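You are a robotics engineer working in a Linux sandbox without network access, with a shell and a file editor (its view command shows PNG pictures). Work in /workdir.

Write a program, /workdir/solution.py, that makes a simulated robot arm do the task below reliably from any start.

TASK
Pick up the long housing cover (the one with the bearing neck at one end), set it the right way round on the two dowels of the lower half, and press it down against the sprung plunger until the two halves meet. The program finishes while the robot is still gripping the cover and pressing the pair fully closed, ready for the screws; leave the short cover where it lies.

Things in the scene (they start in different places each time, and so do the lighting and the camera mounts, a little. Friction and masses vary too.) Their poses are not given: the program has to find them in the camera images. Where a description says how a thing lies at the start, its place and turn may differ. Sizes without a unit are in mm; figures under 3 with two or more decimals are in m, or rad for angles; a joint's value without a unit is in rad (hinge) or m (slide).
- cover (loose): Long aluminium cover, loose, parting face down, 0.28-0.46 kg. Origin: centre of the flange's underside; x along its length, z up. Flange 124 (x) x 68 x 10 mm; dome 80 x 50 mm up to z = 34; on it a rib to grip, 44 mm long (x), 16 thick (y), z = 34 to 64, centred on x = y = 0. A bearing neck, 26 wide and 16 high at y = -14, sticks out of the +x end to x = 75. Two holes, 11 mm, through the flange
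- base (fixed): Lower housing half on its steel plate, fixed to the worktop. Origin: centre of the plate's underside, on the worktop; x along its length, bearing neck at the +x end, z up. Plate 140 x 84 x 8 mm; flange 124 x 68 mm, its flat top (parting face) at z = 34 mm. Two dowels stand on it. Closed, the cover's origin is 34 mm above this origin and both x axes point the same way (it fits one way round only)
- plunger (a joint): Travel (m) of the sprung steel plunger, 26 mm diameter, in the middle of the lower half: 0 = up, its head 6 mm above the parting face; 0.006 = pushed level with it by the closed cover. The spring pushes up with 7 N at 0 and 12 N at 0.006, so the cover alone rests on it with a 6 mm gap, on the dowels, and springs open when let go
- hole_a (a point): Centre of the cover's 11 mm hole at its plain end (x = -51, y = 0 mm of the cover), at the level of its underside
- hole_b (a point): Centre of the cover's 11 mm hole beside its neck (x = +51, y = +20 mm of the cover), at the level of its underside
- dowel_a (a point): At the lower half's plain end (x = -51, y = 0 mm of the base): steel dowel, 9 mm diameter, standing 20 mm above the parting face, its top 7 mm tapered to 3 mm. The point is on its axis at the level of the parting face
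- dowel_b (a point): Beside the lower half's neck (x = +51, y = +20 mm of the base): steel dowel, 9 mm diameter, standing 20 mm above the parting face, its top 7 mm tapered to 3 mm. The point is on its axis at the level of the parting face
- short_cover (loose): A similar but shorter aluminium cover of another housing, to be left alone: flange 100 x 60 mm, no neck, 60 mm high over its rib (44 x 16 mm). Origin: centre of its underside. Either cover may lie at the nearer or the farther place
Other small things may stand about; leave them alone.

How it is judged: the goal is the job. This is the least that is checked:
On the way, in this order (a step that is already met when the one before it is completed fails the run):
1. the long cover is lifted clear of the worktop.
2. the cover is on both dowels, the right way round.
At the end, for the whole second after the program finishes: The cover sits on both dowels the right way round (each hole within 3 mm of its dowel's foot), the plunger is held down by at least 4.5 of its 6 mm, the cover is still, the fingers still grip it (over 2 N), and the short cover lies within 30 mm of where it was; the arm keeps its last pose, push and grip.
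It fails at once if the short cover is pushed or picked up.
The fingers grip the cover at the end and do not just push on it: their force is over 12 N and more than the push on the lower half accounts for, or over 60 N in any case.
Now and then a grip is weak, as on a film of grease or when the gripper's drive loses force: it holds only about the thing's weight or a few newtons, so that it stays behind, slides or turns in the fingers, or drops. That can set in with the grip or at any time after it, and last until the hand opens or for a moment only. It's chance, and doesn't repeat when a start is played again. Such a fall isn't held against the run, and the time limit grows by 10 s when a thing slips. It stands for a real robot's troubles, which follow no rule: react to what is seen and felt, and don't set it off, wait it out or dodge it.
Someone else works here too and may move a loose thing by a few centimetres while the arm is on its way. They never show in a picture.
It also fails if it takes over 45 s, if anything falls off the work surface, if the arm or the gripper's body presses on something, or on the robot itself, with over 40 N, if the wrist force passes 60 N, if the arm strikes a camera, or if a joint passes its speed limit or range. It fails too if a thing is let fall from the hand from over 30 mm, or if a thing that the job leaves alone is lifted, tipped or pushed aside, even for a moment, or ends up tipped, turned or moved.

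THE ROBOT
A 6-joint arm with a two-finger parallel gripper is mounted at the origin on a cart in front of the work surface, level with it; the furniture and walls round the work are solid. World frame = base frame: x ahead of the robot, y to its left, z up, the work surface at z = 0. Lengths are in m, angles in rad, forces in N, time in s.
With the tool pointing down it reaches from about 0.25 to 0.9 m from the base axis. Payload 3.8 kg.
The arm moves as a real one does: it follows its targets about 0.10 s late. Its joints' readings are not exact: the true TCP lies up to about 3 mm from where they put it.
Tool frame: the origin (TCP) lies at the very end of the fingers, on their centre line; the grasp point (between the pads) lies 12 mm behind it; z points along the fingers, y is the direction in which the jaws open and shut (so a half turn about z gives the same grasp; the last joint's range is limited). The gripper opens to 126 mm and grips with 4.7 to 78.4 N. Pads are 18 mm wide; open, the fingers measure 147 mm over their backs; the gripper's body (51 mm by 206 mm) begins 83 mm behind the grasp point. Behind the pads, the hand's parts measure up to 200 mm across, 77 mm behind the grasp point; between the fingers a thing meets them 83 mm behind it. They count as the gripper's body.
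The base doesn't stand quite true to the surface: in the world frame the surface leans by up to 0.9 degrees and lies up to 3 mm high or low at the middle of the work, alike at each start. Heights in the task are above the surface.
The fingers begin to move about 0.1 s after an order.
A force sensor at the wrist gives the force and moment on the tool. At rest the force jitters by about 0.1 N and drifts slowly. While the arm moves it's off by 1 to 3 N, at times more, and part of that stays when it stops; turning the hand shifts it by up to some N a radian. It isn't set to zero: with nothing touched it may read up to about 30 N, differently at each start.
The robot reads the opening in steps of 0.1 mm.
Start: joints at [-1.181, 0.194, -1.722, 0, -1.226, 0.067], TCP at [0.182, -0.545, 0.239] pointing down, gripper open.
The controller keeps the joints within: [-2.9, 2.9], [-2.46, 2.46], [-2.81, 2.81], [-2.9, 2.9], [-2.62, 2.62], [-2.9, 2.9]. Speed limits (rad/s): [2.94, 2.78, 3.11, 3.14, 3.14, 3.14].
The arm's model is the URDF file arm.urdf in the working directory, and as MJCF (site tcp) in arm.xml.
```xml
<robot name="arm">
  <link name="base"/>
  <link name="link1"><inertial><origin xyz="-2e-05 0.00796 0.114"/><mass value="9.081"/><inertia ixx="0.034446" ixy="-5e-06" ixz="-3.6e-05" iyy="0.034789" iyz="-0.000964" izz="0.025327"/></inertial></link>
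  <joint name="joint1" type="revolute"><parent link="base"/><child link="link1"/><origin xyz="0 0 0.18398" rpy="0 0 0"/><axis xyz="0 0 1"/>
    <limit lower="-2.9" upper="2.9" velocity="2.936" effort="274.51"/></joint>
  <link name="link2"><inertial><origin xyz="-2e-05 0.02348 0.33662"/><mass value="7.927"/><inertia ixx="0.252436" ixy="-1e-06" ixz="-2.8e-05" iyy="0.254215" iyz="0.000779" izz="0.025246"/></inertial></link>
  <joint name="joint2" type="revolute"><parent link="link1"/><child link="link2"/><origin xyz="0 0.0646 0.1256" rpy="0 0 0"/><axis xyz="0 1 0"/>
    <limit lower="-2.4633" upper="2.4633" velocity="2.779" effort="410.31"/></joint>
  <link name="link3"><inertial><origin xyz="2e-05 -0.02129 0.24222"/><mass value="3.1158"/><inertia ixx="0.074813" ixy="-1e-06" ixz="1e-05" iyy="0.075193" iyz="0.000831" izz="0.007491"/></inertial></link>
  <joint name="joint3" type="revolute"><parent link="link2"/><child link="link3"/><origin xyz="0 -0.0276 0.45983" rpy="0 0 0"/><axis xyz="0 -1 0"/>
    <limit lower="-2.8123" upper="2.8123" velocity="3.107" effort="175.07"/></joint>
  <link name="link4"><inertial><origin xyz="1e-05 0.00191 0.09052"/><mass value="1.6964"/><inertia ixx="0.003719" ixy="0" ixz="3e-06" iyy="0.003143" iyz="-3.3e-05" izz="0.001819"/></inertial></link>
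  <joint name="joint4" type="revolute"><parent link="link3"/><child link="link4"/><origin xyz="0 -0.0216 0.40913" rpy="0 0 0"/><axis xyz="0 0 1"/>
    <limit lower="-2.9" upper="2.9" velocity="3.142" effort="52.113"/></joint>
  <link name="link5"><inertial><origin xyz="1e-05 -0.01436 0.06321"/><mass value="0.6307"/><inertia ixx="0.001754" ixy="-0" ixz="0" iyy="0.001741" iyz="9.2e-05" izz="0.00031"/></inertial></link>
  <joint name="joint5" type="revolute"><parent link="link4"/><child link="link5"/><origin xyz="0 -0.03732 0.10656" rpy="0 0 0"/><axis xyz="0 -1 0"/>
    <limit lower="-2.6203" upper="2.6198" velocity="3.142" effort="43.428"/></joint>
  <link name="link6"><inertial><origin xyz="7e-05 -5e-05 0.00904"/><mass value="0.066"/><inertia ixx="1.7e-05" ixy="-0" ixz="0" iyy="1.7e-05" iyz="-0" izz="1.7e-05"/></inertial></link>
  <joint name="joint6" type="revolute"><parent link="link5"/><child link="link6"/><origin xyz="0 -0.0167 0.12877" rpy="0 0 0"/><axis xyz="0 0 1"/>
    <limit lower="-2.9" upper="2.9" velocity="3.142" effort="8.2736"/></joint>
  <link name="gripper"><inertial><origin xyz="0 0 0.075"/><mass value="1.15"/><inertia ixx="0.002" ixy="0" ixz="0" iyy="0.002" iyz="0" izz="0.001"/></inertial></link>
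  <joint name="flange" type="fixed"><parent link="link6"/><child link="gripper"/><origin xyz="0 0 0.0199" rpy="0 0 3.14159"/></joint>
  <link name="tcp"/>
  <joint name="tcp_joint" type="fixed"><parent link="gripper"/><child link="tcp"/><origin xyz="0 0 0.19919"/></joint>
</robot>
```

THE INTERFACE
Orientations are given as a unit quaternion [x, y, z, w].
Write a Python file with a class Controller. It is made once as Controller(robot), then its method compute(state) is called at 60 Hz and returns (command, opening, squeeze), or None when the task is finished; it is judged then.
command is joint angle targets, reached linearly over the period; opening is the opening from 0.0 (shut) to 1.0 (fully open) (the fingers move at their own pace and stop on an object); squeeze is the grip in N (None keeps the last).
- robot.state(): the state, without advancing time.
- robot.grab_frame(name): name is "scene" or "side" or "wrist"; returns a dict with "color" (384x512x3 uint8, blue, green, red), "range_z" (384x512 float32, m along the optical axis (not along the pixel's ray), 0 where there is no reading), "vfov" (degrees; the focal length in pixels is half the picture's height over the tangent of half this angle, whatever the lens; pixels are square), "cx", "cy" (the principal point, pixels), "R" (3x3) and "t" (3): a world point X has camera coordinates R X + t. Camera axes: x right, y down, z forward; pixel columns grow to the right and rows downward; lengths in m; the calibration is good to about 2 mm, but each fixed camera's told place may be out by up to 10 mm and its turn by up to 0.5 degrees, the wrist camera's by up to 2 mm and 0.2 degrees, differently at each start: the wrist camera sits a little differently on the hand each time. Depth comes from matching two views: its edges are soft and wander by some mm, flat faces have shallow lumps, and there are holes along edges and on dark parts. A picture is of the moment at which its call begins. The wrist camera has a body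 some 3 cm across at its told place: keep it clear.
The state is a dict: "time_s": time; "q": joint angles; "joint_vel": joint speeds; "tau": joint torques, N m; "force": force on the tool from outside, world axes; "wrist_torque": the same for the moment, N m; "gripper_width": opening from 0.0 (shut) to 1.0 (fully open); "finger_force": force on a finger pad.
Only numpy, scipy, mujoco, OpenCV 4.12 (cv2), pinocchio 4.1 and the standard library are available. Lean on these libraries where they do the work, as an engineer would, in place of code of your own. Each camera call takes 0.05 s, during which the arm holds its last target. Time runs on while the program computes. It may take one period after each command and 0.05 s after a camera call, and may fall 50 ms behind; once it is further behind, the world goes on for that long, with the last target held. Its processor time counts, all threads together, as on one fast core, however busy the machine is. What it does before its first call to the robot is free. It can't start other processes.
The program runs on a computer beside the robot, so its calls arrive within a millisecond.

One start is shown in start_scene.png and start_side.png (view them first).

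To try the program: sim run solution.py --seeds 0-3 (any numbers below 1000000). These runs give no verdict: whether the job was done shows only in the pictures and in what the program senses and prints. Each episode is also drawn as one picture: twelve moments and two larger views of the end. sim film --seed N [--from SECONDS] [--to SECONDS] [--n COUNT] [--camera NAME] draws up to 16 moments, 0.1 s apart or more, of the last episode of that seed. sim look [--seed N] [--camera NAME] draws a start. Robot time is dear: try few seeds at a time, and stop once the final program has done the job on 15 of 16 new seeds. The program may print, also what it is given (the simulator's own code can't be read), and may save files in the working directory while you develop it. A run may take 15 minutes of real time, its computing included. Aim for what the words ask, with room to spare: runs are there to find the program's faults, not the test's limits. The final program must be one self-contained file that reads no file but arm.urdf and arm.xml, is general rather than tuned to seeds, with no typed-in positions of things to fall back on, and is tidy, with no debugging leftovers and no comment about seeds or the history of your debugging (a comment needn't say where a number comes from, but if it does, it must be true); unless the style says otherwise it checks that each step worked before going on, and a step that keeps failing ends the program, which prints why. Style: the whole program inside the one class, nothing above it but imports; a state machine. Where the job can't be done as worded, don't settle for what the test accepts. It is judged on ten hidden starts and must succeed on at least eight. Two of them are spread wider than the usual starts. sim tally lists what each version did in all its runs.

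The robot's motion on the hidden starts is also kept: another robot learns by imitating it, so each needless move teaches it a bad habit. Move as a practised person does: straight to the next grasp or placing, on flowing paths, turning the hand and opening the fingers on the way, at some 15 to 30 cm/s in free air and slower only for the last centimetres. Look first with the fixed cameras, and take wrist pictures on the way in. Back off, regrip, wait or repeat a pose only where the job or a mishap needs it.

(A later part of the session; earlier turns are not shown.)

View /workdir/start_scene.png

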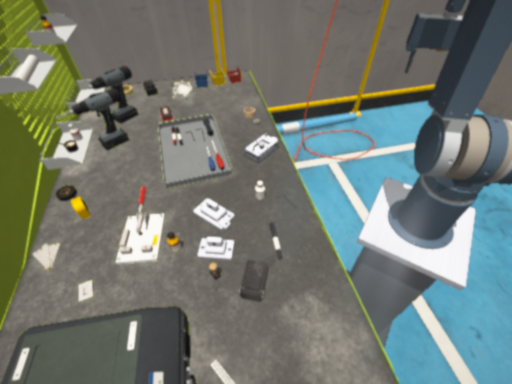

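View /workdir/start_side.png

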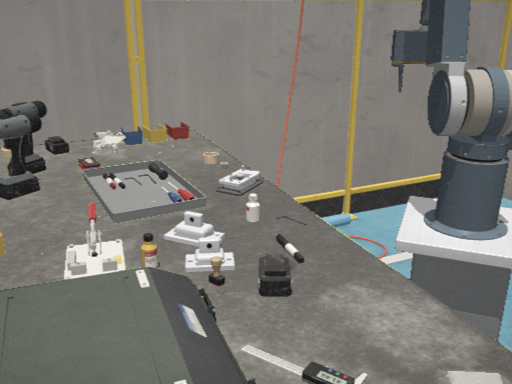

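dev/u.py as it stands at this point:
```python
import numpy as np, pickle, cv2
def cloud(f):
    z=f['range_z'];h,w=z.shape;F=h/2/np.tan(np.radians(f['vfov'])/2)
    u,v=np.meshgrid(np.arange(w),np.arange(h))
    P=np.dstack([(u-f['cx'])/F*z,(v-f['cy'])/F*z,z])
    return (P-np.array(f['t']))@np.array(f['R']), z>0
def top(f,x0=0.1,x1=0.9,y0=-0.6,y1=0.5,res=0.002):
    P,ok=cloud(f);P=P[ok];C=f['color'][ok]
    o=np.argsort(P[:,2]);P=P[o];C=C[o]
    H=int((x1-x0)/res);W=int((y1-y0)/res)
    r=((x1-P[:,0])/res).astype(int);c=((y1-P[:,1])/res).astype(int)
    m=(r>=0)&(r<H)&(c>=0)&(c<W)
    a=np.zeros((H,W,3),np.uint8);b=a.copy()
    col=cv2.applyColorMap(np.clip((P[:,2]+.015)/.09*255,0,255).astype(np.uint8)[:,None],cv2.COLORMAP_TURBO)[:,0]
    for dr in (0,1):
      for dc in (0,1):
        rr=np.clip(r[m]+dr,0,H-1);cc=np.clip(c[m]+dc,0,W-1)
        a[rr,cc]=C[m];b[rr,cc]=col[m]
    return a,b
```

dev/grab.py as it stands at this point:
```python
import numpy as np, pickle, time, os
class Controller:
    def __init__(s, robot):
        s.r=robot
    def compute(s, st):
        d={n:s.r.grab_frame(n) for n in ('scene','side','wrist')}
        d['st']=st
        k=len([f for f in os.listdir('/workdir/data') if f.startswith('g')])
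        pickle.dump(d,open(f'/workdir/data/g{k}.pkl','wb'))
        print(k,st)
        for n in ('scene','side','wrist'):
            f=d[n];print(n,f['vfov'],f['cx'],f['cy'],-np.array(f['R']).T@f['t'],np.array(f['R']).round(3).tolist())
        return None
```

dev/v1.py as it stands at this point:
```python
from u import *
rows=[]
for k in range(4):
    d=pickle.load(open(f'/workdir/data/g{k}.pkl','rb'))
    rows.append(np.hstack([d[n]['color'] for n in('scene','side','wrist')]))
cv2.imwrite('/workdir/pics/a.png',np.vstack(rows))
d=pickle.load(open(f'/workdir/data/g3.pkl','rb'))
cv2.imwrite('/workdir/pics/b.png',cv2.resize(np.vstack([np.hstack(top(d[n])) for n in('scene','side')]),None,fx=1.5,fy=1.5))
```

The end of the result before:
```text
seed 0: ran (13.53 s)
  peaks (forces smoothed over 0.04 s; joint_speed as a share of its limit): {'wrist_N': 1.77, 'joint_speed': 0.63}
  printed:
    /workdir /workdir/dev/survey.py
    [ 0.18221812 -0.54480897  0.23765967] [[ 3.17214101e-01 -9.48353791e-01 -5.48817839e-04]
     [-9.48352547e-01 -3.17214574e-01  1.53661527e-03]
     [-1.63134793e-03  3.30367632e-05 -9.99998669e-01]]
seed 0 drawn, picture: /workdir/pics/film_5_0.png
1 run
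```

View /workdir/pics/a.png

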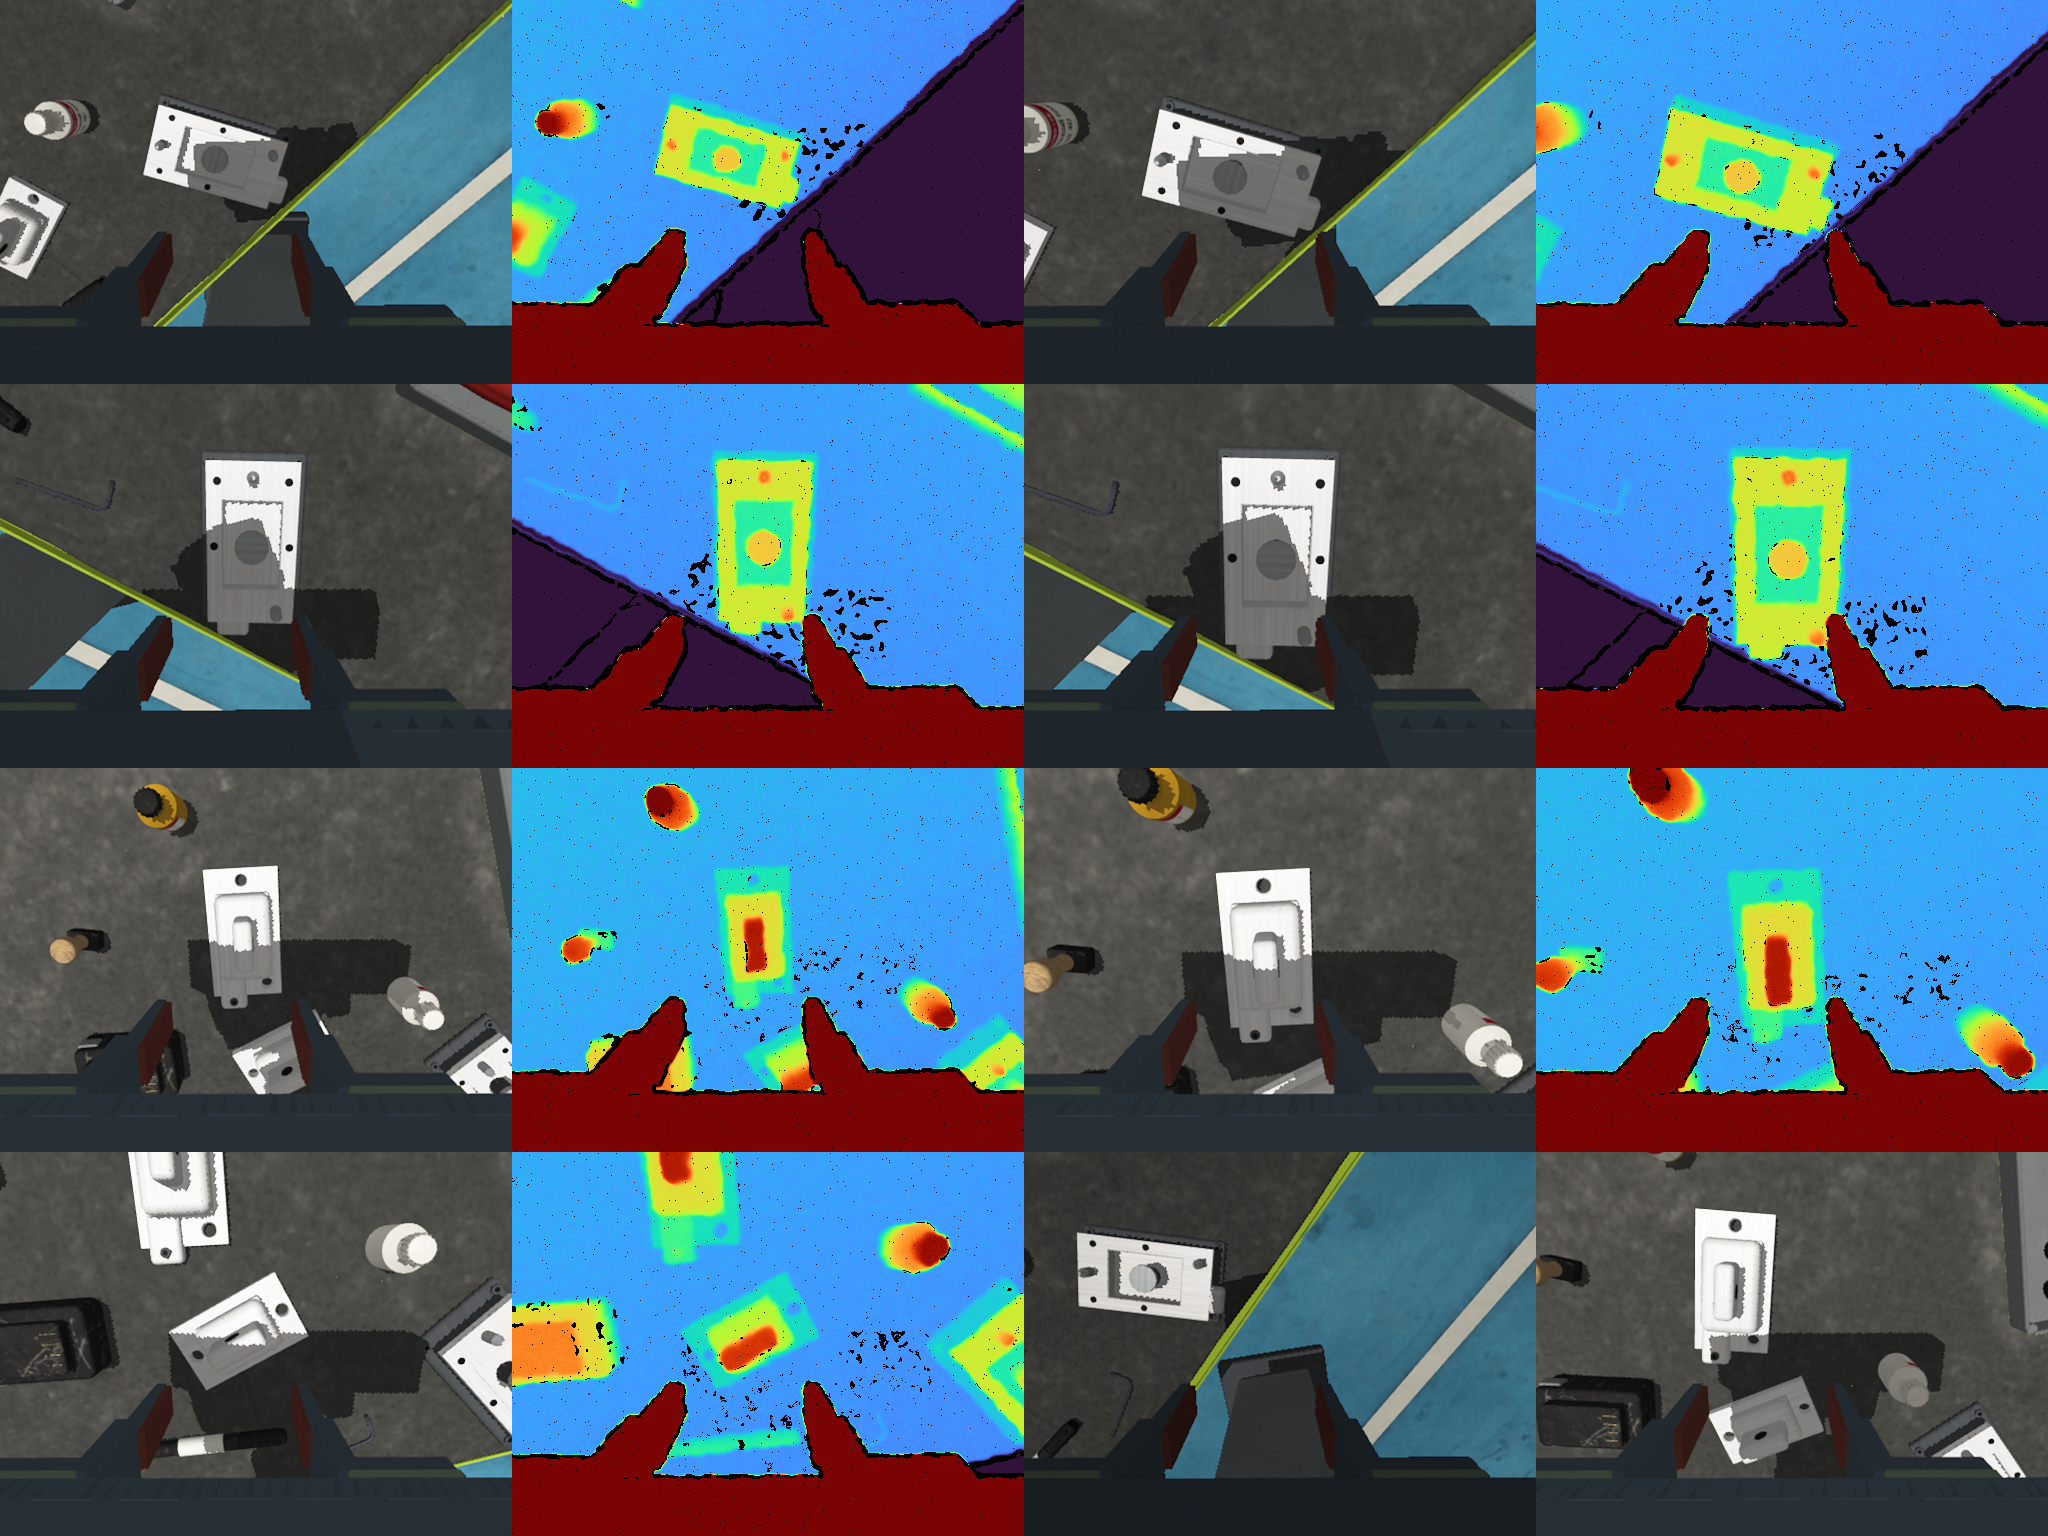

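```bash
cd /workdir/dev; python -c "import matplotlib; print(matplotlib.__version__)"; cat > v3.py <<'E'
from u import *
np.set_printoptions(precision=1,suppress=True,linewidth=220)
fr,log=pickle.load(open('/workdir/data/s0.pkl','rb'))
for f,st in fr:
    P,ok=cloud(f);m=ok&(abs(P[...,2])<.012);Q=P[m]
    for i in range(4):
        A=np.c_[Q[:,0]-.5,Q[:,1]-.2,np.ones(len(Q))];c=np.linalg.lstsq(A,Q[:,2],rcond=None)[0];r=A@c-Q[:,2];Q=Q[abs(r)<2.5*r.std()]
    print('%.2f %.2f deg  %.2f mm  sd %.2f'%(np.degrees(c[0]),np.degrees(c[1]),c[2]*1e3,r.std()*1e3))
f=fr[7][0];P,ok=cloud(f);Z=np.where(ok,P[...,2]*1e3,np.nan)
print(Z[110,180:330]);print(Z[176,180:330]);print(Z[50:300,252]);print(Z[230:300,232])
f2=fr[11][0];P,ok=cloud(f2);Z2=np.where(ok,P[...,2]*1e3,np.nan)
print(Z2[200,180:310]);print(Z2[80:290,240])
def big(f,Z,sl):
    c=cv2.applyColorMap(np.clip(np.nan_to_num(Z+10)/80*255,0,255).astype(np.uint8),cv2.COLORMAP_TURBO)
    return np.hstack([cv2.resize(x[sl],None,fx=3.3,fy=3.3,interpolation=cv2.INTER_NEAREST) for x in (f['color'],c)])
cv2.imwrite('/workdir/pics/a.png',np.hstack([big(f,Z,np.s_[50:290,175:330]),big(f2,Z2,np.s_[50:290,170:310])]))
t=np.array([l[0]['time_s'] for l in log]);q=np.array([l[0]['q'] for l in log]);c=np.array([l[1] for l in log]);v=np.array([l[0]['joint_vel'] for l in log]);F=np.array([l[0]['force'] for l in log])
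np.set_printoptions(precision=3)
print(np.c_[t,c[:,0],q[:,0],v[:,0],F][128:155])
print(np.c_[t,F,[l[0]['wrist_torque'] for l in log]][::30])
E
python v3.py
```

View /workdir/pics/a.png

View /workdir/pics/film_5_0.png

```text
0.48 0.66 deg  4.46 mm  sd 0.81
0.44 0.64 deg  4.18 mm  sd 0.79
0.44 0.64 deg  4.27 mm  sd 0.74
0.44 0.63 deg  4.30 mm  sd 0.72
0.40 0.49 deg  3.86 mm  sd 0.72
0.42 0.47 deg  3.79 mm  sd 0.73
0.41 0.45 deg  3.80 mm  sd 0.70
0.41 0.44 deg  3.81 mm  sd 0.69
0.32 0.54 deg  3.33 mm  sd 0.78
0.29 0.57 deg  3.13 mm  sd 0.76
0.30 0.56 deg  3.26 mm  sd 0.71
0.30 0.56 deg  3.31 mm  sd 0.68
0.29 0.55 deg  3.03 mm  sd 0.72
0.31 0.56 deg  2.95 mm  sd 0.72
[ 3.4  3.2  2.8  4.1  3.4  2.1  2.7  2.3  1.8  2.5  4.3  6.2  7.2  9.6 12.4 16.6 23.4 29.2 32.3 35.3 36.8 35.8 36.5 37.1 36.6 37.  36.9 36.6 37.2 36.9 36.  36.4 37.5 37.5 37.7 37.8 36.3 36.4 37.1 38.2 36.2 36.9 37.2
 37.4 35.8 36.9 36.4 36.6 37.9 38.3 36.9 37.  37.3 37.  37.9 37.9 36.9 37.1 37.6 36.1 37.1 38.  36.6 36.8 37.  38.1 38.  36.1 36.6 36.4 37.2 37.4 37.3 37.  38.  37.7 37.4 37.6 38.3 36.4 37.6 37.  36.7 37.  37.4 37.2
 37.6 38.8 37.  37.2 36.7 35.8 37.8 36.8 36.9 38.4 36.2 36.4 36.9 37.7 37.4 37.  37.  37.1 36.8 38.  37.1 35.9 37.5 37.6 37.2 37.2 36.7 37.7 37.1 36.6 37.1 36.3 36.6 38.7 37.7 36.8 37.6 35.7 37.3 33.4 24.8 16.  11.9
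 11.1  9.4  8.4  6.9  5.1  3.4  3.   2.7  3.2  3.8  3.4  4.2  2.4  3.8  2.5  3.1  3.2  3.2  3.3  2.6  4.6]
[ 3.1  3.   2.5  2.7  2.4  3.1  2.5  2.8  3.   2.5  2.8  2.7  3.1  nan  nan  9.2 11.8 13.9 20.6  nan 33.7 34.8 36.6 37.  37.3 37.6 36.9 37.3 36.1 36.5 36.7 36.3 36.1 35.9 36.8 36.7 36.7 34.  29.1 23.4 18.9 18.2 17.3
 18.6 18.5 17.6 18.1 17.3 17.7 17.6 18.6 20.3  nan 31.8 38.9 41.6 42.9 42.6 42.4 43.1 42.4 42.9 43.3 41.4 43.5 42.3 43.6 42.1 42.6 42.8 41.9 43.8 43.9 43.4 42.9 43.5 43.3 45.  44.3 43.5 42.  43.8 42.9 43.6 42.4 42.5
 42.4 43.5 43.  41.8 37.4 31.5 25.7 20.9 17.6 18.4 17.8 18.9 17.3 17.4 17.6 17.8 18.9 19.6 24.3 28.9 34.2 35.5 36.7 37.3 37.  36.8  nan  nan  nan  nan 38.7 37.5 35.8 37.  36.3 34.8 31.2 23.9 15.7 12.2  9.5  8.   6.5
  2.6  1.9  2.5  2.4  2.6  2.7  2.8  3.4  3.4  2.7  2.1  2.9  2.8  3.6  2.   2.2  3.   3.3  3.7  2.8  1.5]
[   3.9    3.4    3.6    3.5    3.6    2.9    3.2    4.4    4.2    2.4    4.7    4.5    5.4    8.8    9.9   11.6   11.1   11.3   11.1   11.6   11.4   12.5   17.6   24.    29.9   33.8   37.1   37.7   37.1   37.2   37.1
   37.1   36.6   38.1   37.8   41.3   49.1   51.4   53.5   54.7   53.    52.1   52.4   50.7   50.1   52.4   52.6   53.    53.3   52.9   48.5   45.7   43.4   38.4   39.3   37.8   37.8   37.8   37.2   37.1   37.3   37.2
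   37.3   35.8   36.5   37.    37.5   37.7   37.9   36.8   35.2   32.9   25.3   20.5   18.    17.3   18.7   18.8   17.4   18.3   16.7   18.4   17.2   17.    18.7   18.3   18.    18.1   17.5   18.8   18.5   16.7   19.
   18.2   17.8   18.1   17.7   17.    17.9   18.3   18.4   17.8   17.2   18.5   20.7   24.2   33.8   39.8   43.2   40.9   41.7   42.9   42.8   41.8   42.4   42.    44.7   42.4   42.4   42.3   42.2   43.8   43.    42.1
   42.4   43.2   43.9   42.3   42.4   42.8   43.5   43.2   43.3   42.3   43.2   43.2   44.5   42.6   43.1   43.4   41.7   42.3   42.4   42.3   35.     nan   20.    16.1   17.9   17.    17.9   17.    17.3   17.1   18.
   17.9   16.2   18.1   17.8   17.5   17.9   17.    17.4   16.9   18.4   17.5   19.7   20.7   23.2   27.3   30.7   32.3   34.3   36.5   35.6   36.2   37.    36.7   35.7   37.8   36.8   37.4   36.7   36.8   36.    35.7
   37.5   36.9   36.7   36.2   36.1   38.4   36.2   34.8   36.1   36.6   36.6   36.1   37.1   35.9   36.7   36.2   35.7   37.4   37.1   36.1   37.7   37.3   37.    37.6   36.7    nan    nan    4.6    3.3    1.7    2.
    nan    2.2    nan    nan    nan    nan    1.9    2.4    2.     1.6    2.5    2.1    2.3    2.2    2.9    1.5    2.1    2.1    2.     1.5    2.8    2.6    1.5    nan   -5.9   -9.1  -11.2  -18.9    nan    nan    nan
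    nan -448. ]
[  36.6   36.8   36.5   35.9   36.7   36.6   36.1   35.7   36.4   35.9   36.    35.8   35.6   36.7   36.5   36.2   36.7   34.5   35.4   37.    36.6   35.9   36.2   35.6   35.7   36.5   36.    36.3   35.7   36.    36.8
   35.1   36.    35.5   35.2   34.5   35.    35.3   34.8   35.7   35.4   35.6   35.2   34.5   29.7   22.3   11.2    4.8    1.6   -0.6   -3.2   -6.6  -10.1  -10.5  -14.9  -30.7    nan    nan    nan    nan    nan -824.1
 -855.7 -866.7 -867.1 -866.6 -862.4 -865.8 -867.1 -867.4]
[ 5.8  5.7  6.9  5.2  6.4  5.2  5.9  5.3  4.   4.8  6.2  5.6  6.   nan  5.1  nan  nan  6.6  7.2 10.6 12.9 15.7 15.3 15.2 15.5 16.7 18.8 21.4 24.8 28.1 31.2 34.2 36.1 38.  37.8 39.4 39.5 38.8 38.  39.1 39.3 39.7 38.7
 39.4 40.1 39.6 40.1 42.  48.9 61.3 65.8 69.4 69.6 68.6 69.6 68.3 69.1 69.9 70.  70.6 69.6 69.  69.6 67.7 69.3 69.2 69.3 68.3 69.8 68.4 68.  67.5 68.2 64.7 59.8 48.4 41.2 40.  38.9 38.5 38.9 38.3 38.8 38.8 38.5 39.5
 38.3 39.7 39.5 39.3 39.8 38.5 38.7 38.  36.4 37.7 34.5 30.7 23.8 18.9 15.8 14.6 16.4 15.3 15.7 14.  15.8 14.4 11.6  8.7  6.5  5.   4.9  4.7  3.7  4.4  4.7  3.9  4.6  4.5  4.8  3.7  3.4  4.8  5.4  5.4  5.   4.5  3.3
  4. ]
[ 5.4  7.   4.5  6.   6.3  5.4  7.3  4.6  5.7  nan  6.6  5.6  5.1  5.8  7.1  5.6  4.2  5.6  6.9  7.5  8.2 11.3 13.1 15.1 15.  14.  16.5 15.4 16.4 13.6 12.9  9.1  6.9  7.7  4.7  5.8  4.1  4.4  6.8  5.4  5.   8.4  6.4
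  8.1  9.6 12.2 13.5 16.1 14.6 16.4 15.4 16.6 16.6 18.2 21.4 27.8 30.9 34.9 34.8 36.2 36.2 37.4 38.3 39.2 39.1 39.6 39.3 39.  38.9 39.6 41.  39.5 39.8 39.9 40.  39.3 38.9 39.4 38.6 40.  39.6 39.9 39.6 40.9 41.6 44.5
 48.8 51.3 55.7 58.6 61.5 63.6 65.5 66.9 67.9 69.1 68.4 69.4 69.7 68.2 68.8 70.2 69.3 69.1 68.7 68.8 69.4 69.1 69.2 68.9 69.  68.7 70.  68.4 68.7 69.7 67.6 69.8 69.4 70.  69.6 69.  70.  70.5 68.3 69.9 68.7 69.5 69.4
 68.9 69.7 70.2 68.7 69.5 70.2 68.2 69.1 68.  68.8 69.4 68.1 68.4 70.6 68.5 68.3 69.  69.6 70.8 68.9 69.4 69.4 68.7 69.  68.2 67.3 66.6 62.   nan 48.7 42.9 38.4 36.5 33.6 30.2 23.8 23.1 21.4 21.2 20.8 20.9 21.1 19.9
 20.7 21.6 20.5 20.2  nan 20.6 20.7 21.7 21.1 19.9 19.1 20.1 19.5 19.9 20.  19.3 21.2 19.7 16.4 13.   9.3  5.6  4.2  4.1  5.2  4.5  4.2  4.6  4.6  5.1  5.5  5.   4.8  3.7  3.8  4.   3.8  3.8]
[[  2.133  -0.028  -0.092   0.647   3.61   10.259 -16.409]
 [  2.15   -0.02   -0.081   0.629   3.319  10.83  -17.479]
 [  2.167  -0.011  -0.071   0.615   3.48   10.051 -17.543]
 [  2.183  -0.003  -0.061   0.595   3.042  10.199 -17.476]
 [  2.2     0.005  -0.051   0.579   2.706   9.707 -16.883]
 [  2.217   0.012  -0.042   0.561   2.826   9.06  -16.745]
 [  2.233   0.02   -0.033   0.543   3.898  10.569 -16.685]
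 [  2.25    0.027  -0.024   0.526   4.534   9.856 -16.02 ]
 [  2.317   0.033   0.008   0.373   4.541  12.783 -15.803]
 [  2.333   0.04    0.013   0.312   5.121  12.498 -17.098]
 [  2.35    0.046   0.018   0.271   4.462  10.531 -17.62 ]
 [  2.367   0.052   0.023   0.25    3.401   9.863 -17.504]
 [  2.383   0.058   0.027   0.247   3.103   9.03  -17.61 ]
 [  2.4     0.063   0.031   0.257   3.525   9.033 -17.771]
 [  2.417   0.068   0.035   0.27    3.668   9.182 -16.994]
 [  2.433   0.073   0.04    0.285   3.779   9.248 -17.72 ]
 [  2.45    0.078   0.045   0.296   3.374   9.792 -17.346]
 [  2.467   0.083   0.05    0.302   3.582   9.52  -16.936]
 [  2.483   0.087   0.055   0.311   3.297   9.021 -17.559]
 [  2.5     0.091   0.06    0.311   3.355   9.38  -17.54 ]
 [  2.517   0.095   0.065   0.308   3.229   9.254 -17.261]
 [  2.533   0.099   0.07    0.301   1.931   9.465 -16.731]
 [  2.55    0.102   0.075   0.293   3.707   9.726 -17.068]
 [  2.567   0.105   0.08    0.282   3.936   9.599 -16.612]
 [  2.583   0.109   0.085   0.27    3.617   9.895 -16.87 ]
 [  2.6     0.111   0.089   0.259   3.468   9.137 -17.33 ]
 [  2.617   0.114   0.093   0.244   3.806   9.801 -17.163]]
[[  0.      5.288  10.077 -16.873   0.336  -0.021   0.094]
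 [  0.5     4.839   9.639 -16.695   0.299   0.004   0.091]
 [  1.      4.743   9.893 -17.789   0.261   0.025   0.084]
 [  1.5     4.821  11.279 -17.077   0.248   0.005   0.045]
 [  2.      3.921   9.944 -17.074   0.224  -0.015   0.021]
 [  2.55    3.707   9.726 -17.068   0.198  -0.078   0.004]
 [  3.05    4.062   9.547 -17.108   0.18   -0.101  -0.007]
 [  3.6     3.191   9.456 -17.258   0.164  -0.061  -0.009]
 [  4.15    4.072   9.4   -17.324   0.181  -0.101  -0.015]
 [  4.7     3.651   9.415 -16.828   0.175  -0.08   -0.011]
 [  5.2     3.809   7.802 -17.774   0.153  -0.172  -0.055]
 [  5.75    4.22    7.703 -16.548   0.187  -0.283  -0.076]
 [  6.3     4.095   7.993 -17.023   0.196  -0.276  -0.091]
 [  6.85    4.365   7.96  -17.101   0.199  -0.277  -0.087]
 [  7.4     3.815   8.02  -16.839   0.198  -0.266  -0.084]
 [  7.9     3.956   8.501 -16.308   0.131  -0.269  -0.084]
 [  8.4     3.661   7.949 -15.644   0.157  -0.194  -0.075]
 [  8.95    1.911   7.455 -17.618   0.11   -0.128  -0.058]
 [  9.45    3.602   8.798 -17.014   0.142  -0.145  -0.058]
 [ 10.      3.934  10.156 -15.987   0.177  -0.191  -0.049]
 [ 10.55    3.601   9.079 -17.015   0.156  -0.147  -0.057]
 [ 11.1     4.425   8.651 -17.981   0.199  -0.231  -0.058]
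 [ 11.65    2.86    7.704 -16.235   0.066  -0.066  -0.054]
 [ 12.15    3.989   8.937 -17.162   0.159  -0.161  -0.058]]
Traceback (most recent call last):
  File "<string>", line 1, in <module>
    import matplotlib; print(matplotlib.__version__)
    ^^^^^^^^^^^^^^^^^
ModuleNotFoundError: No module named 'matplotlib'
```

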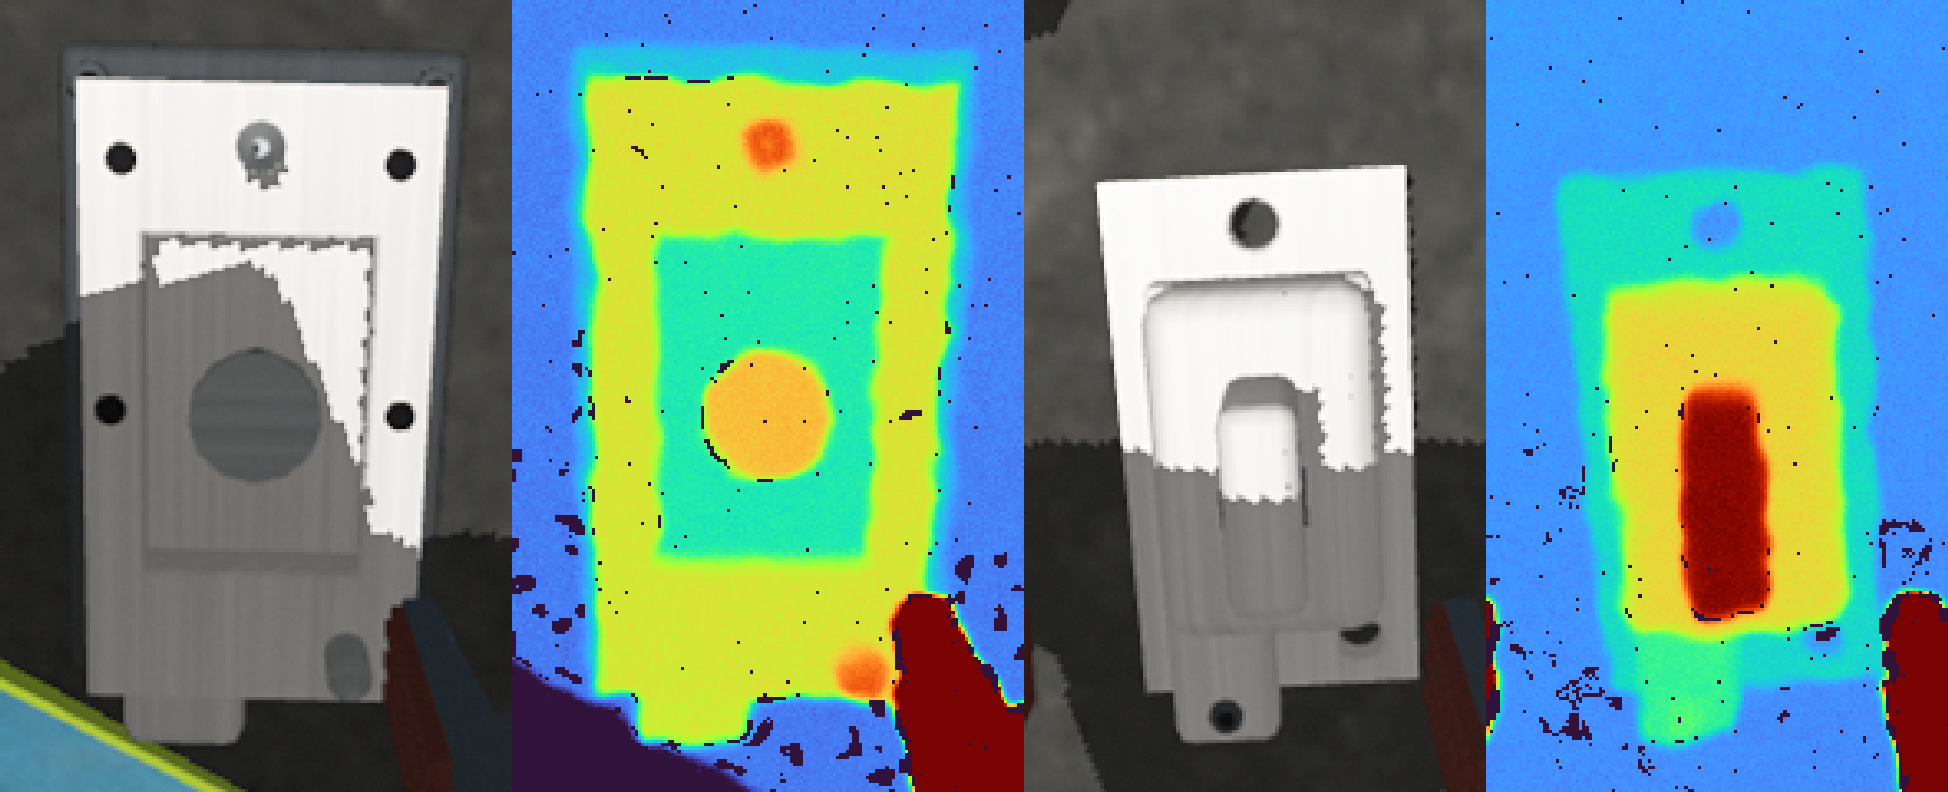

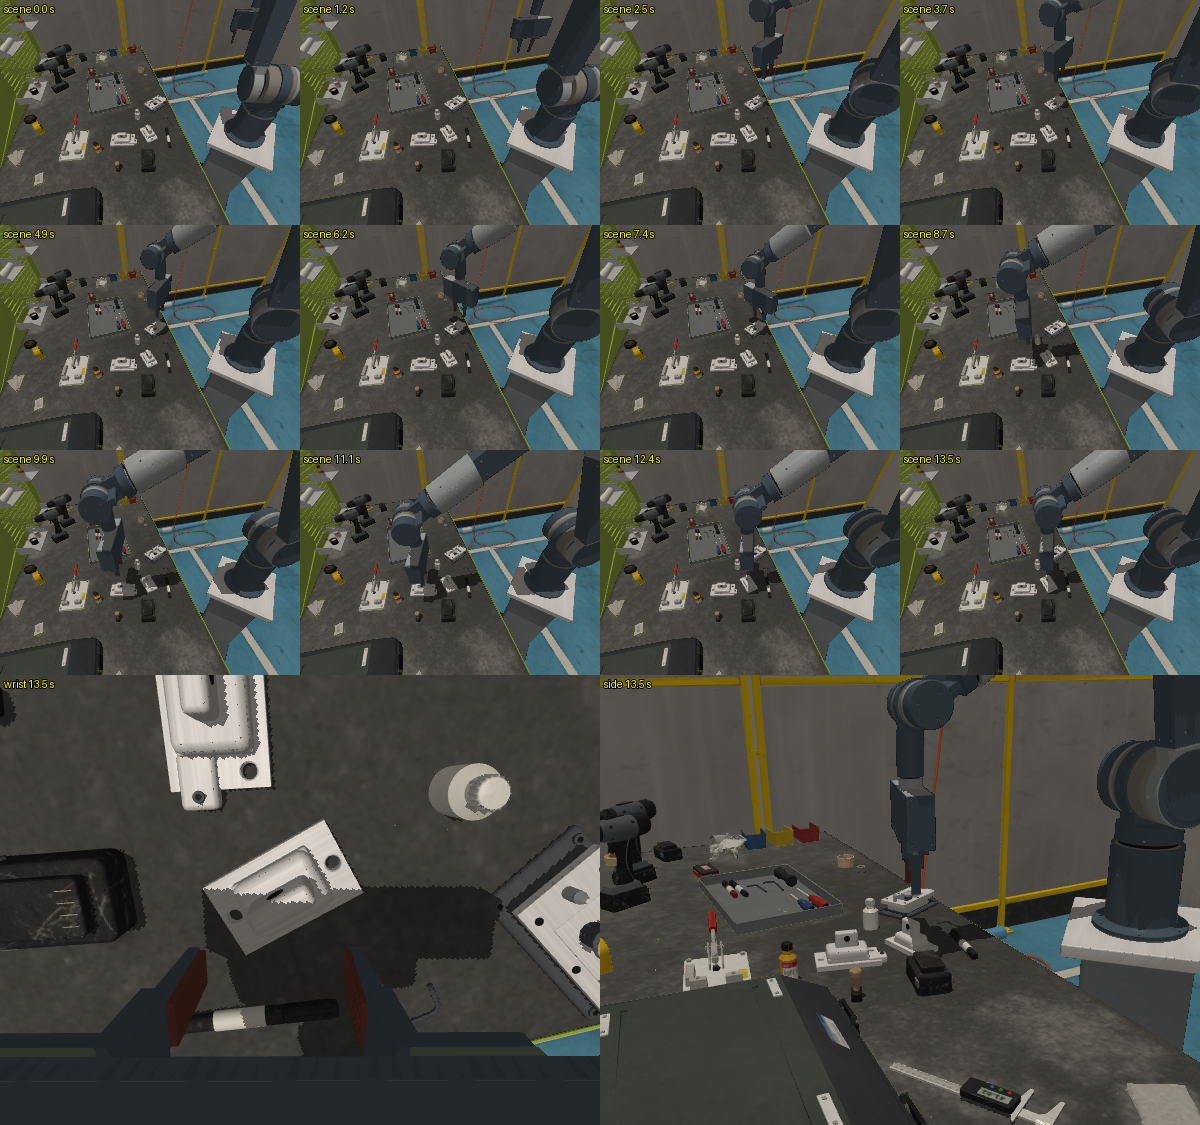

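```bash
cd /workdir; cat > dev/grab.py <<'E'
import numpy as np, pickle
class Controller:
    def __init__(s, robot):
        s.r=robot
    def compute(s, st):
        d={n:s.r.grab_frame(n) for n in ('scene','side')}
        k='%06d'%(abs(d['scene']['t'][0])*1e9%1e6)
        pickle.dump(d,open(f'/workdir/data/g{k}.pkl','wb')); print(k)
E
sim run dev/grab.py --seeds 4-15 | grep -E '^seed|^    [0-9]' | paste - - ; cd dev; cat > v1.py <<'E'
from u import *
import glob
im=[]
for fn in sorted(glob.glob('/workdir/data/g*.pkl')):
    d=pickle.load(open(fn,'rb'))
    a=cv2.resize(d['scene']['color'][110:310,130:330],None,fx=2.4,fy=2.4,interpolation=cv2.INTER_CUBIC);cv2.putText(a,fn[14:-4],(5,20),0,.7,(0,255,255),2);im.append(a)
cv2.imwrite('/workdir/pics/a.png',np.vstack([np.hstack(im[i:i+4]) for i in range(0,16,4)]))
E
python v1.py
```

View /workdir/pics/a.png

```text
seed 4: ran (1.4 s)	    093231
seed 5: ran (1.4 s)	    065550
seed 6: ran (1.4 s)	    858690
seed 7: ran (1.4 s)	    221260
seed 8: ran (1.4 s)	    193149
seed 9: ran (1.4 s)	    362011
seed 10: ran (1.4 s)	    370513
seed 11: ran (1.4 s)	    234877
seed 12: ran (1.4 s)	    330883
seed 13: ran (1.4 s)	    623979
seed 14: ran (1.4 s)	    545652
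seed 15: ran (1.4 s)	    998899
```

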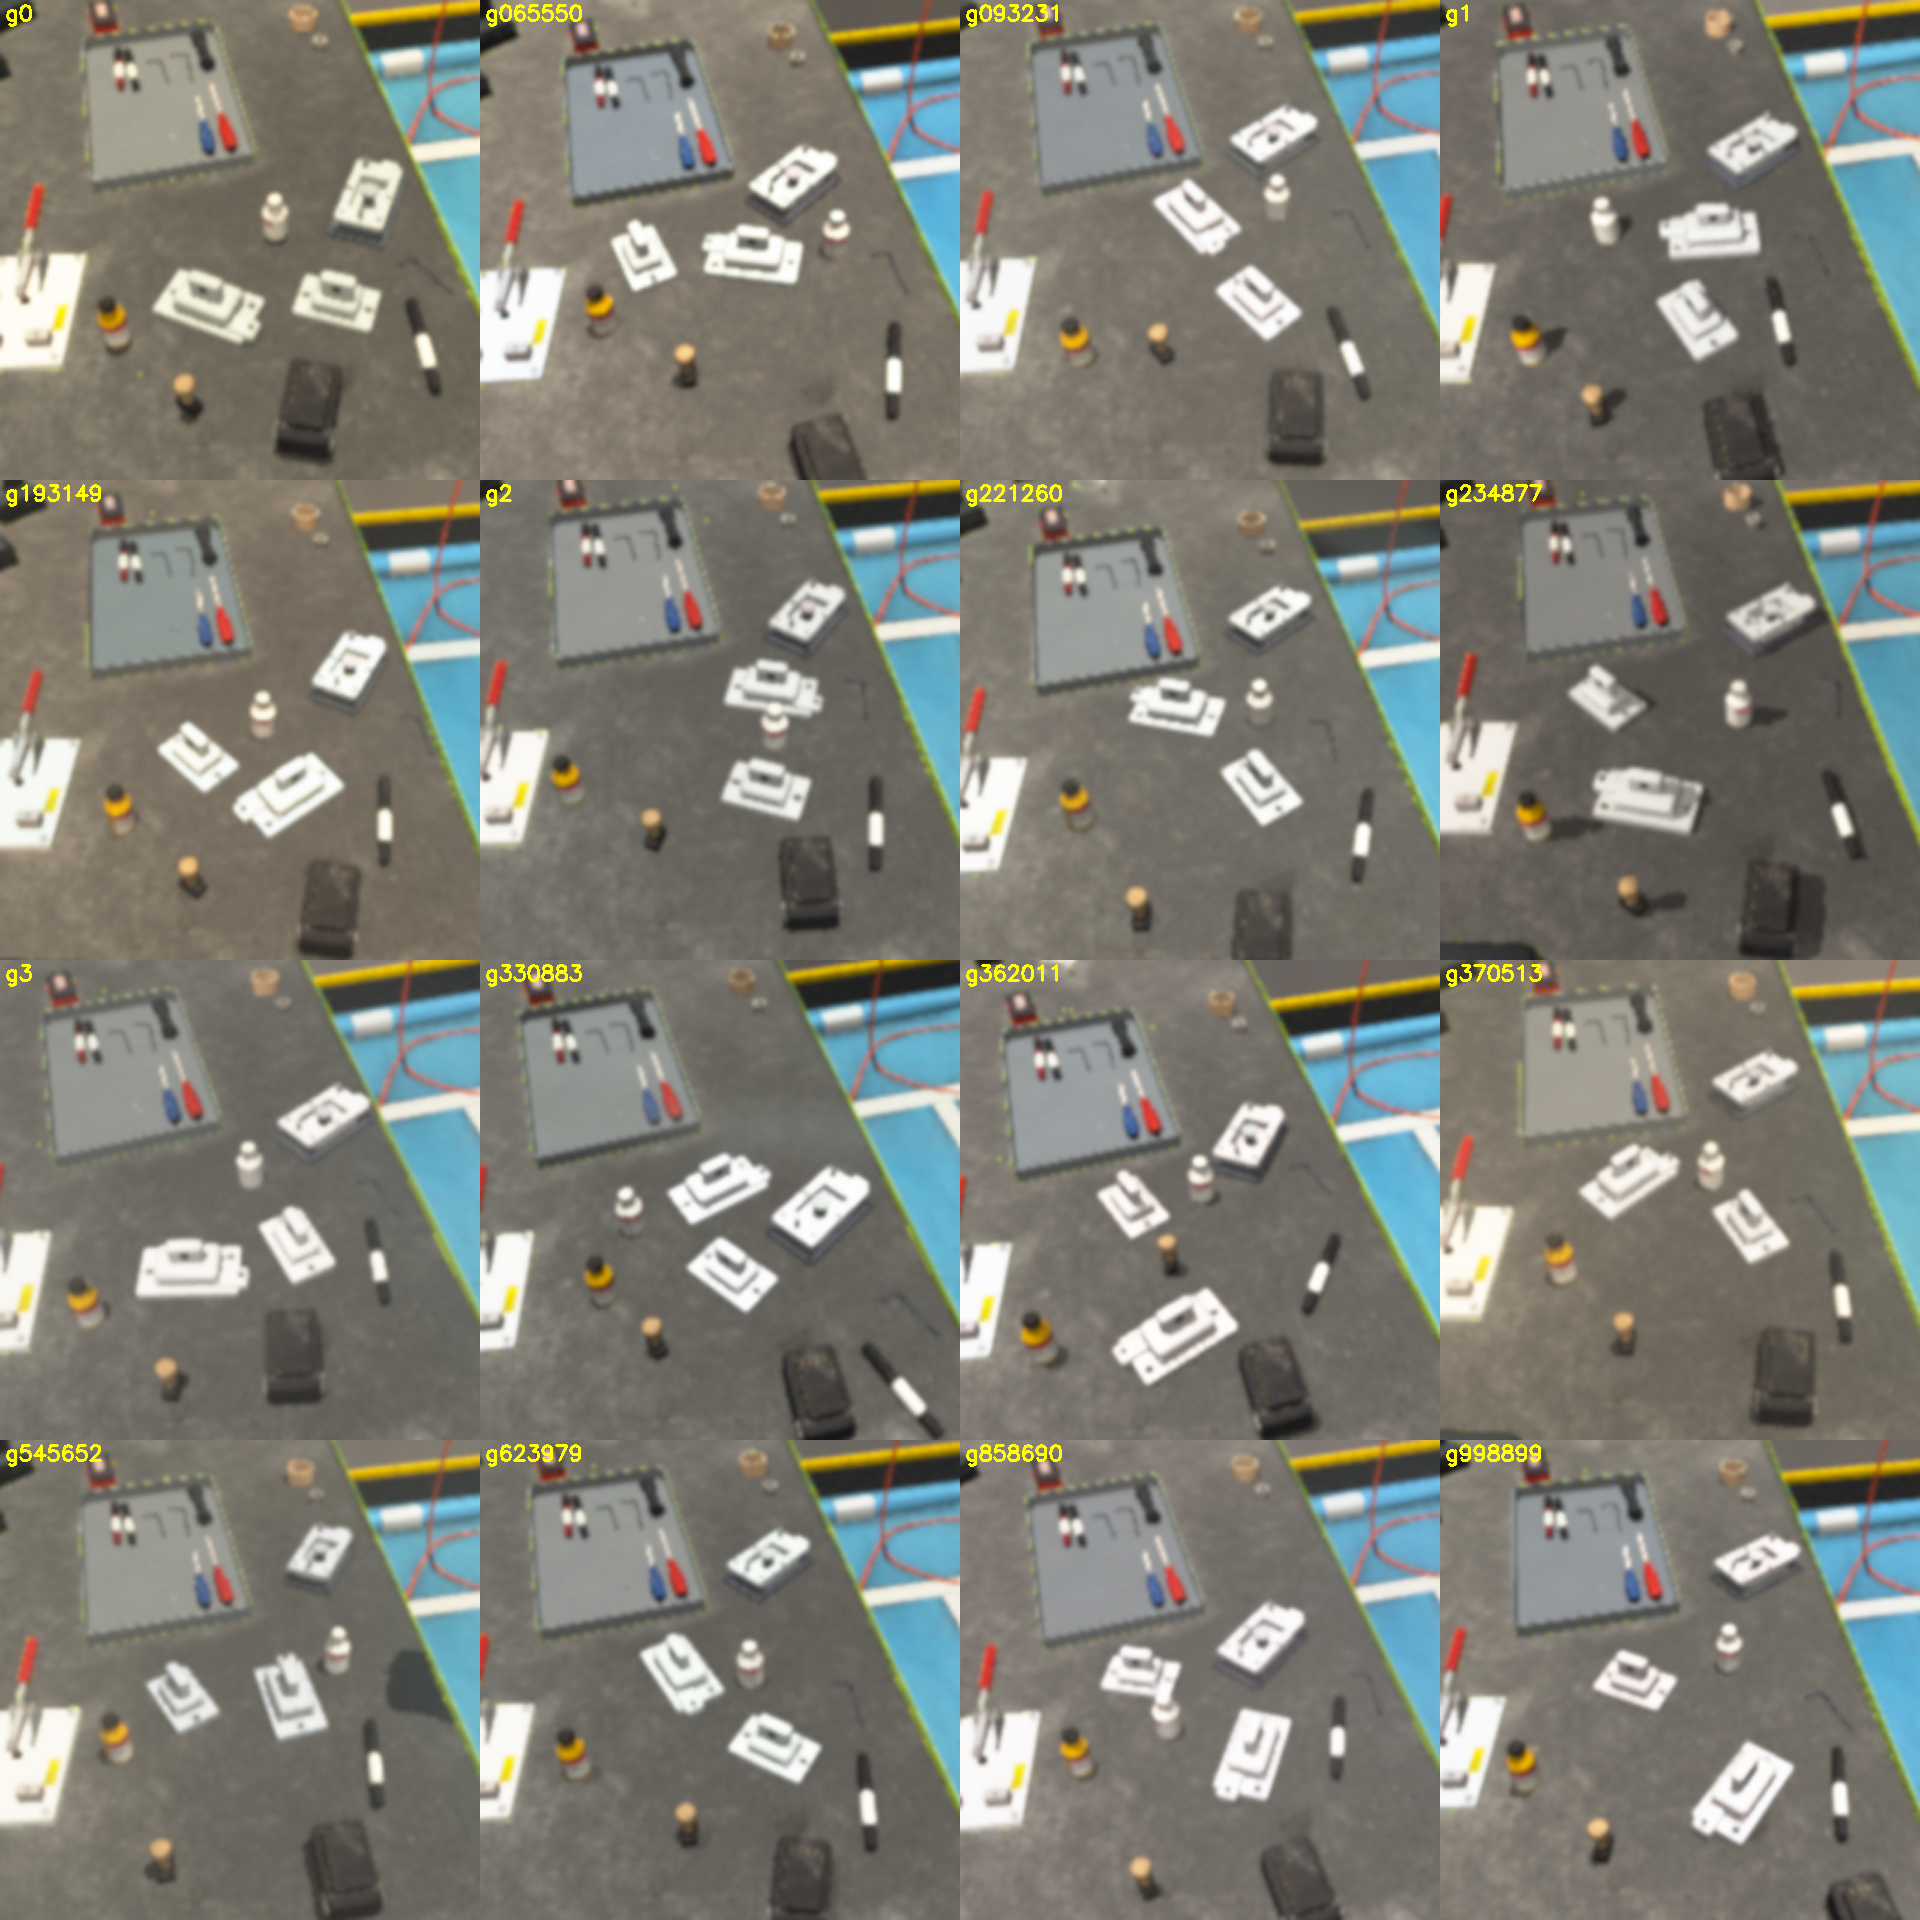

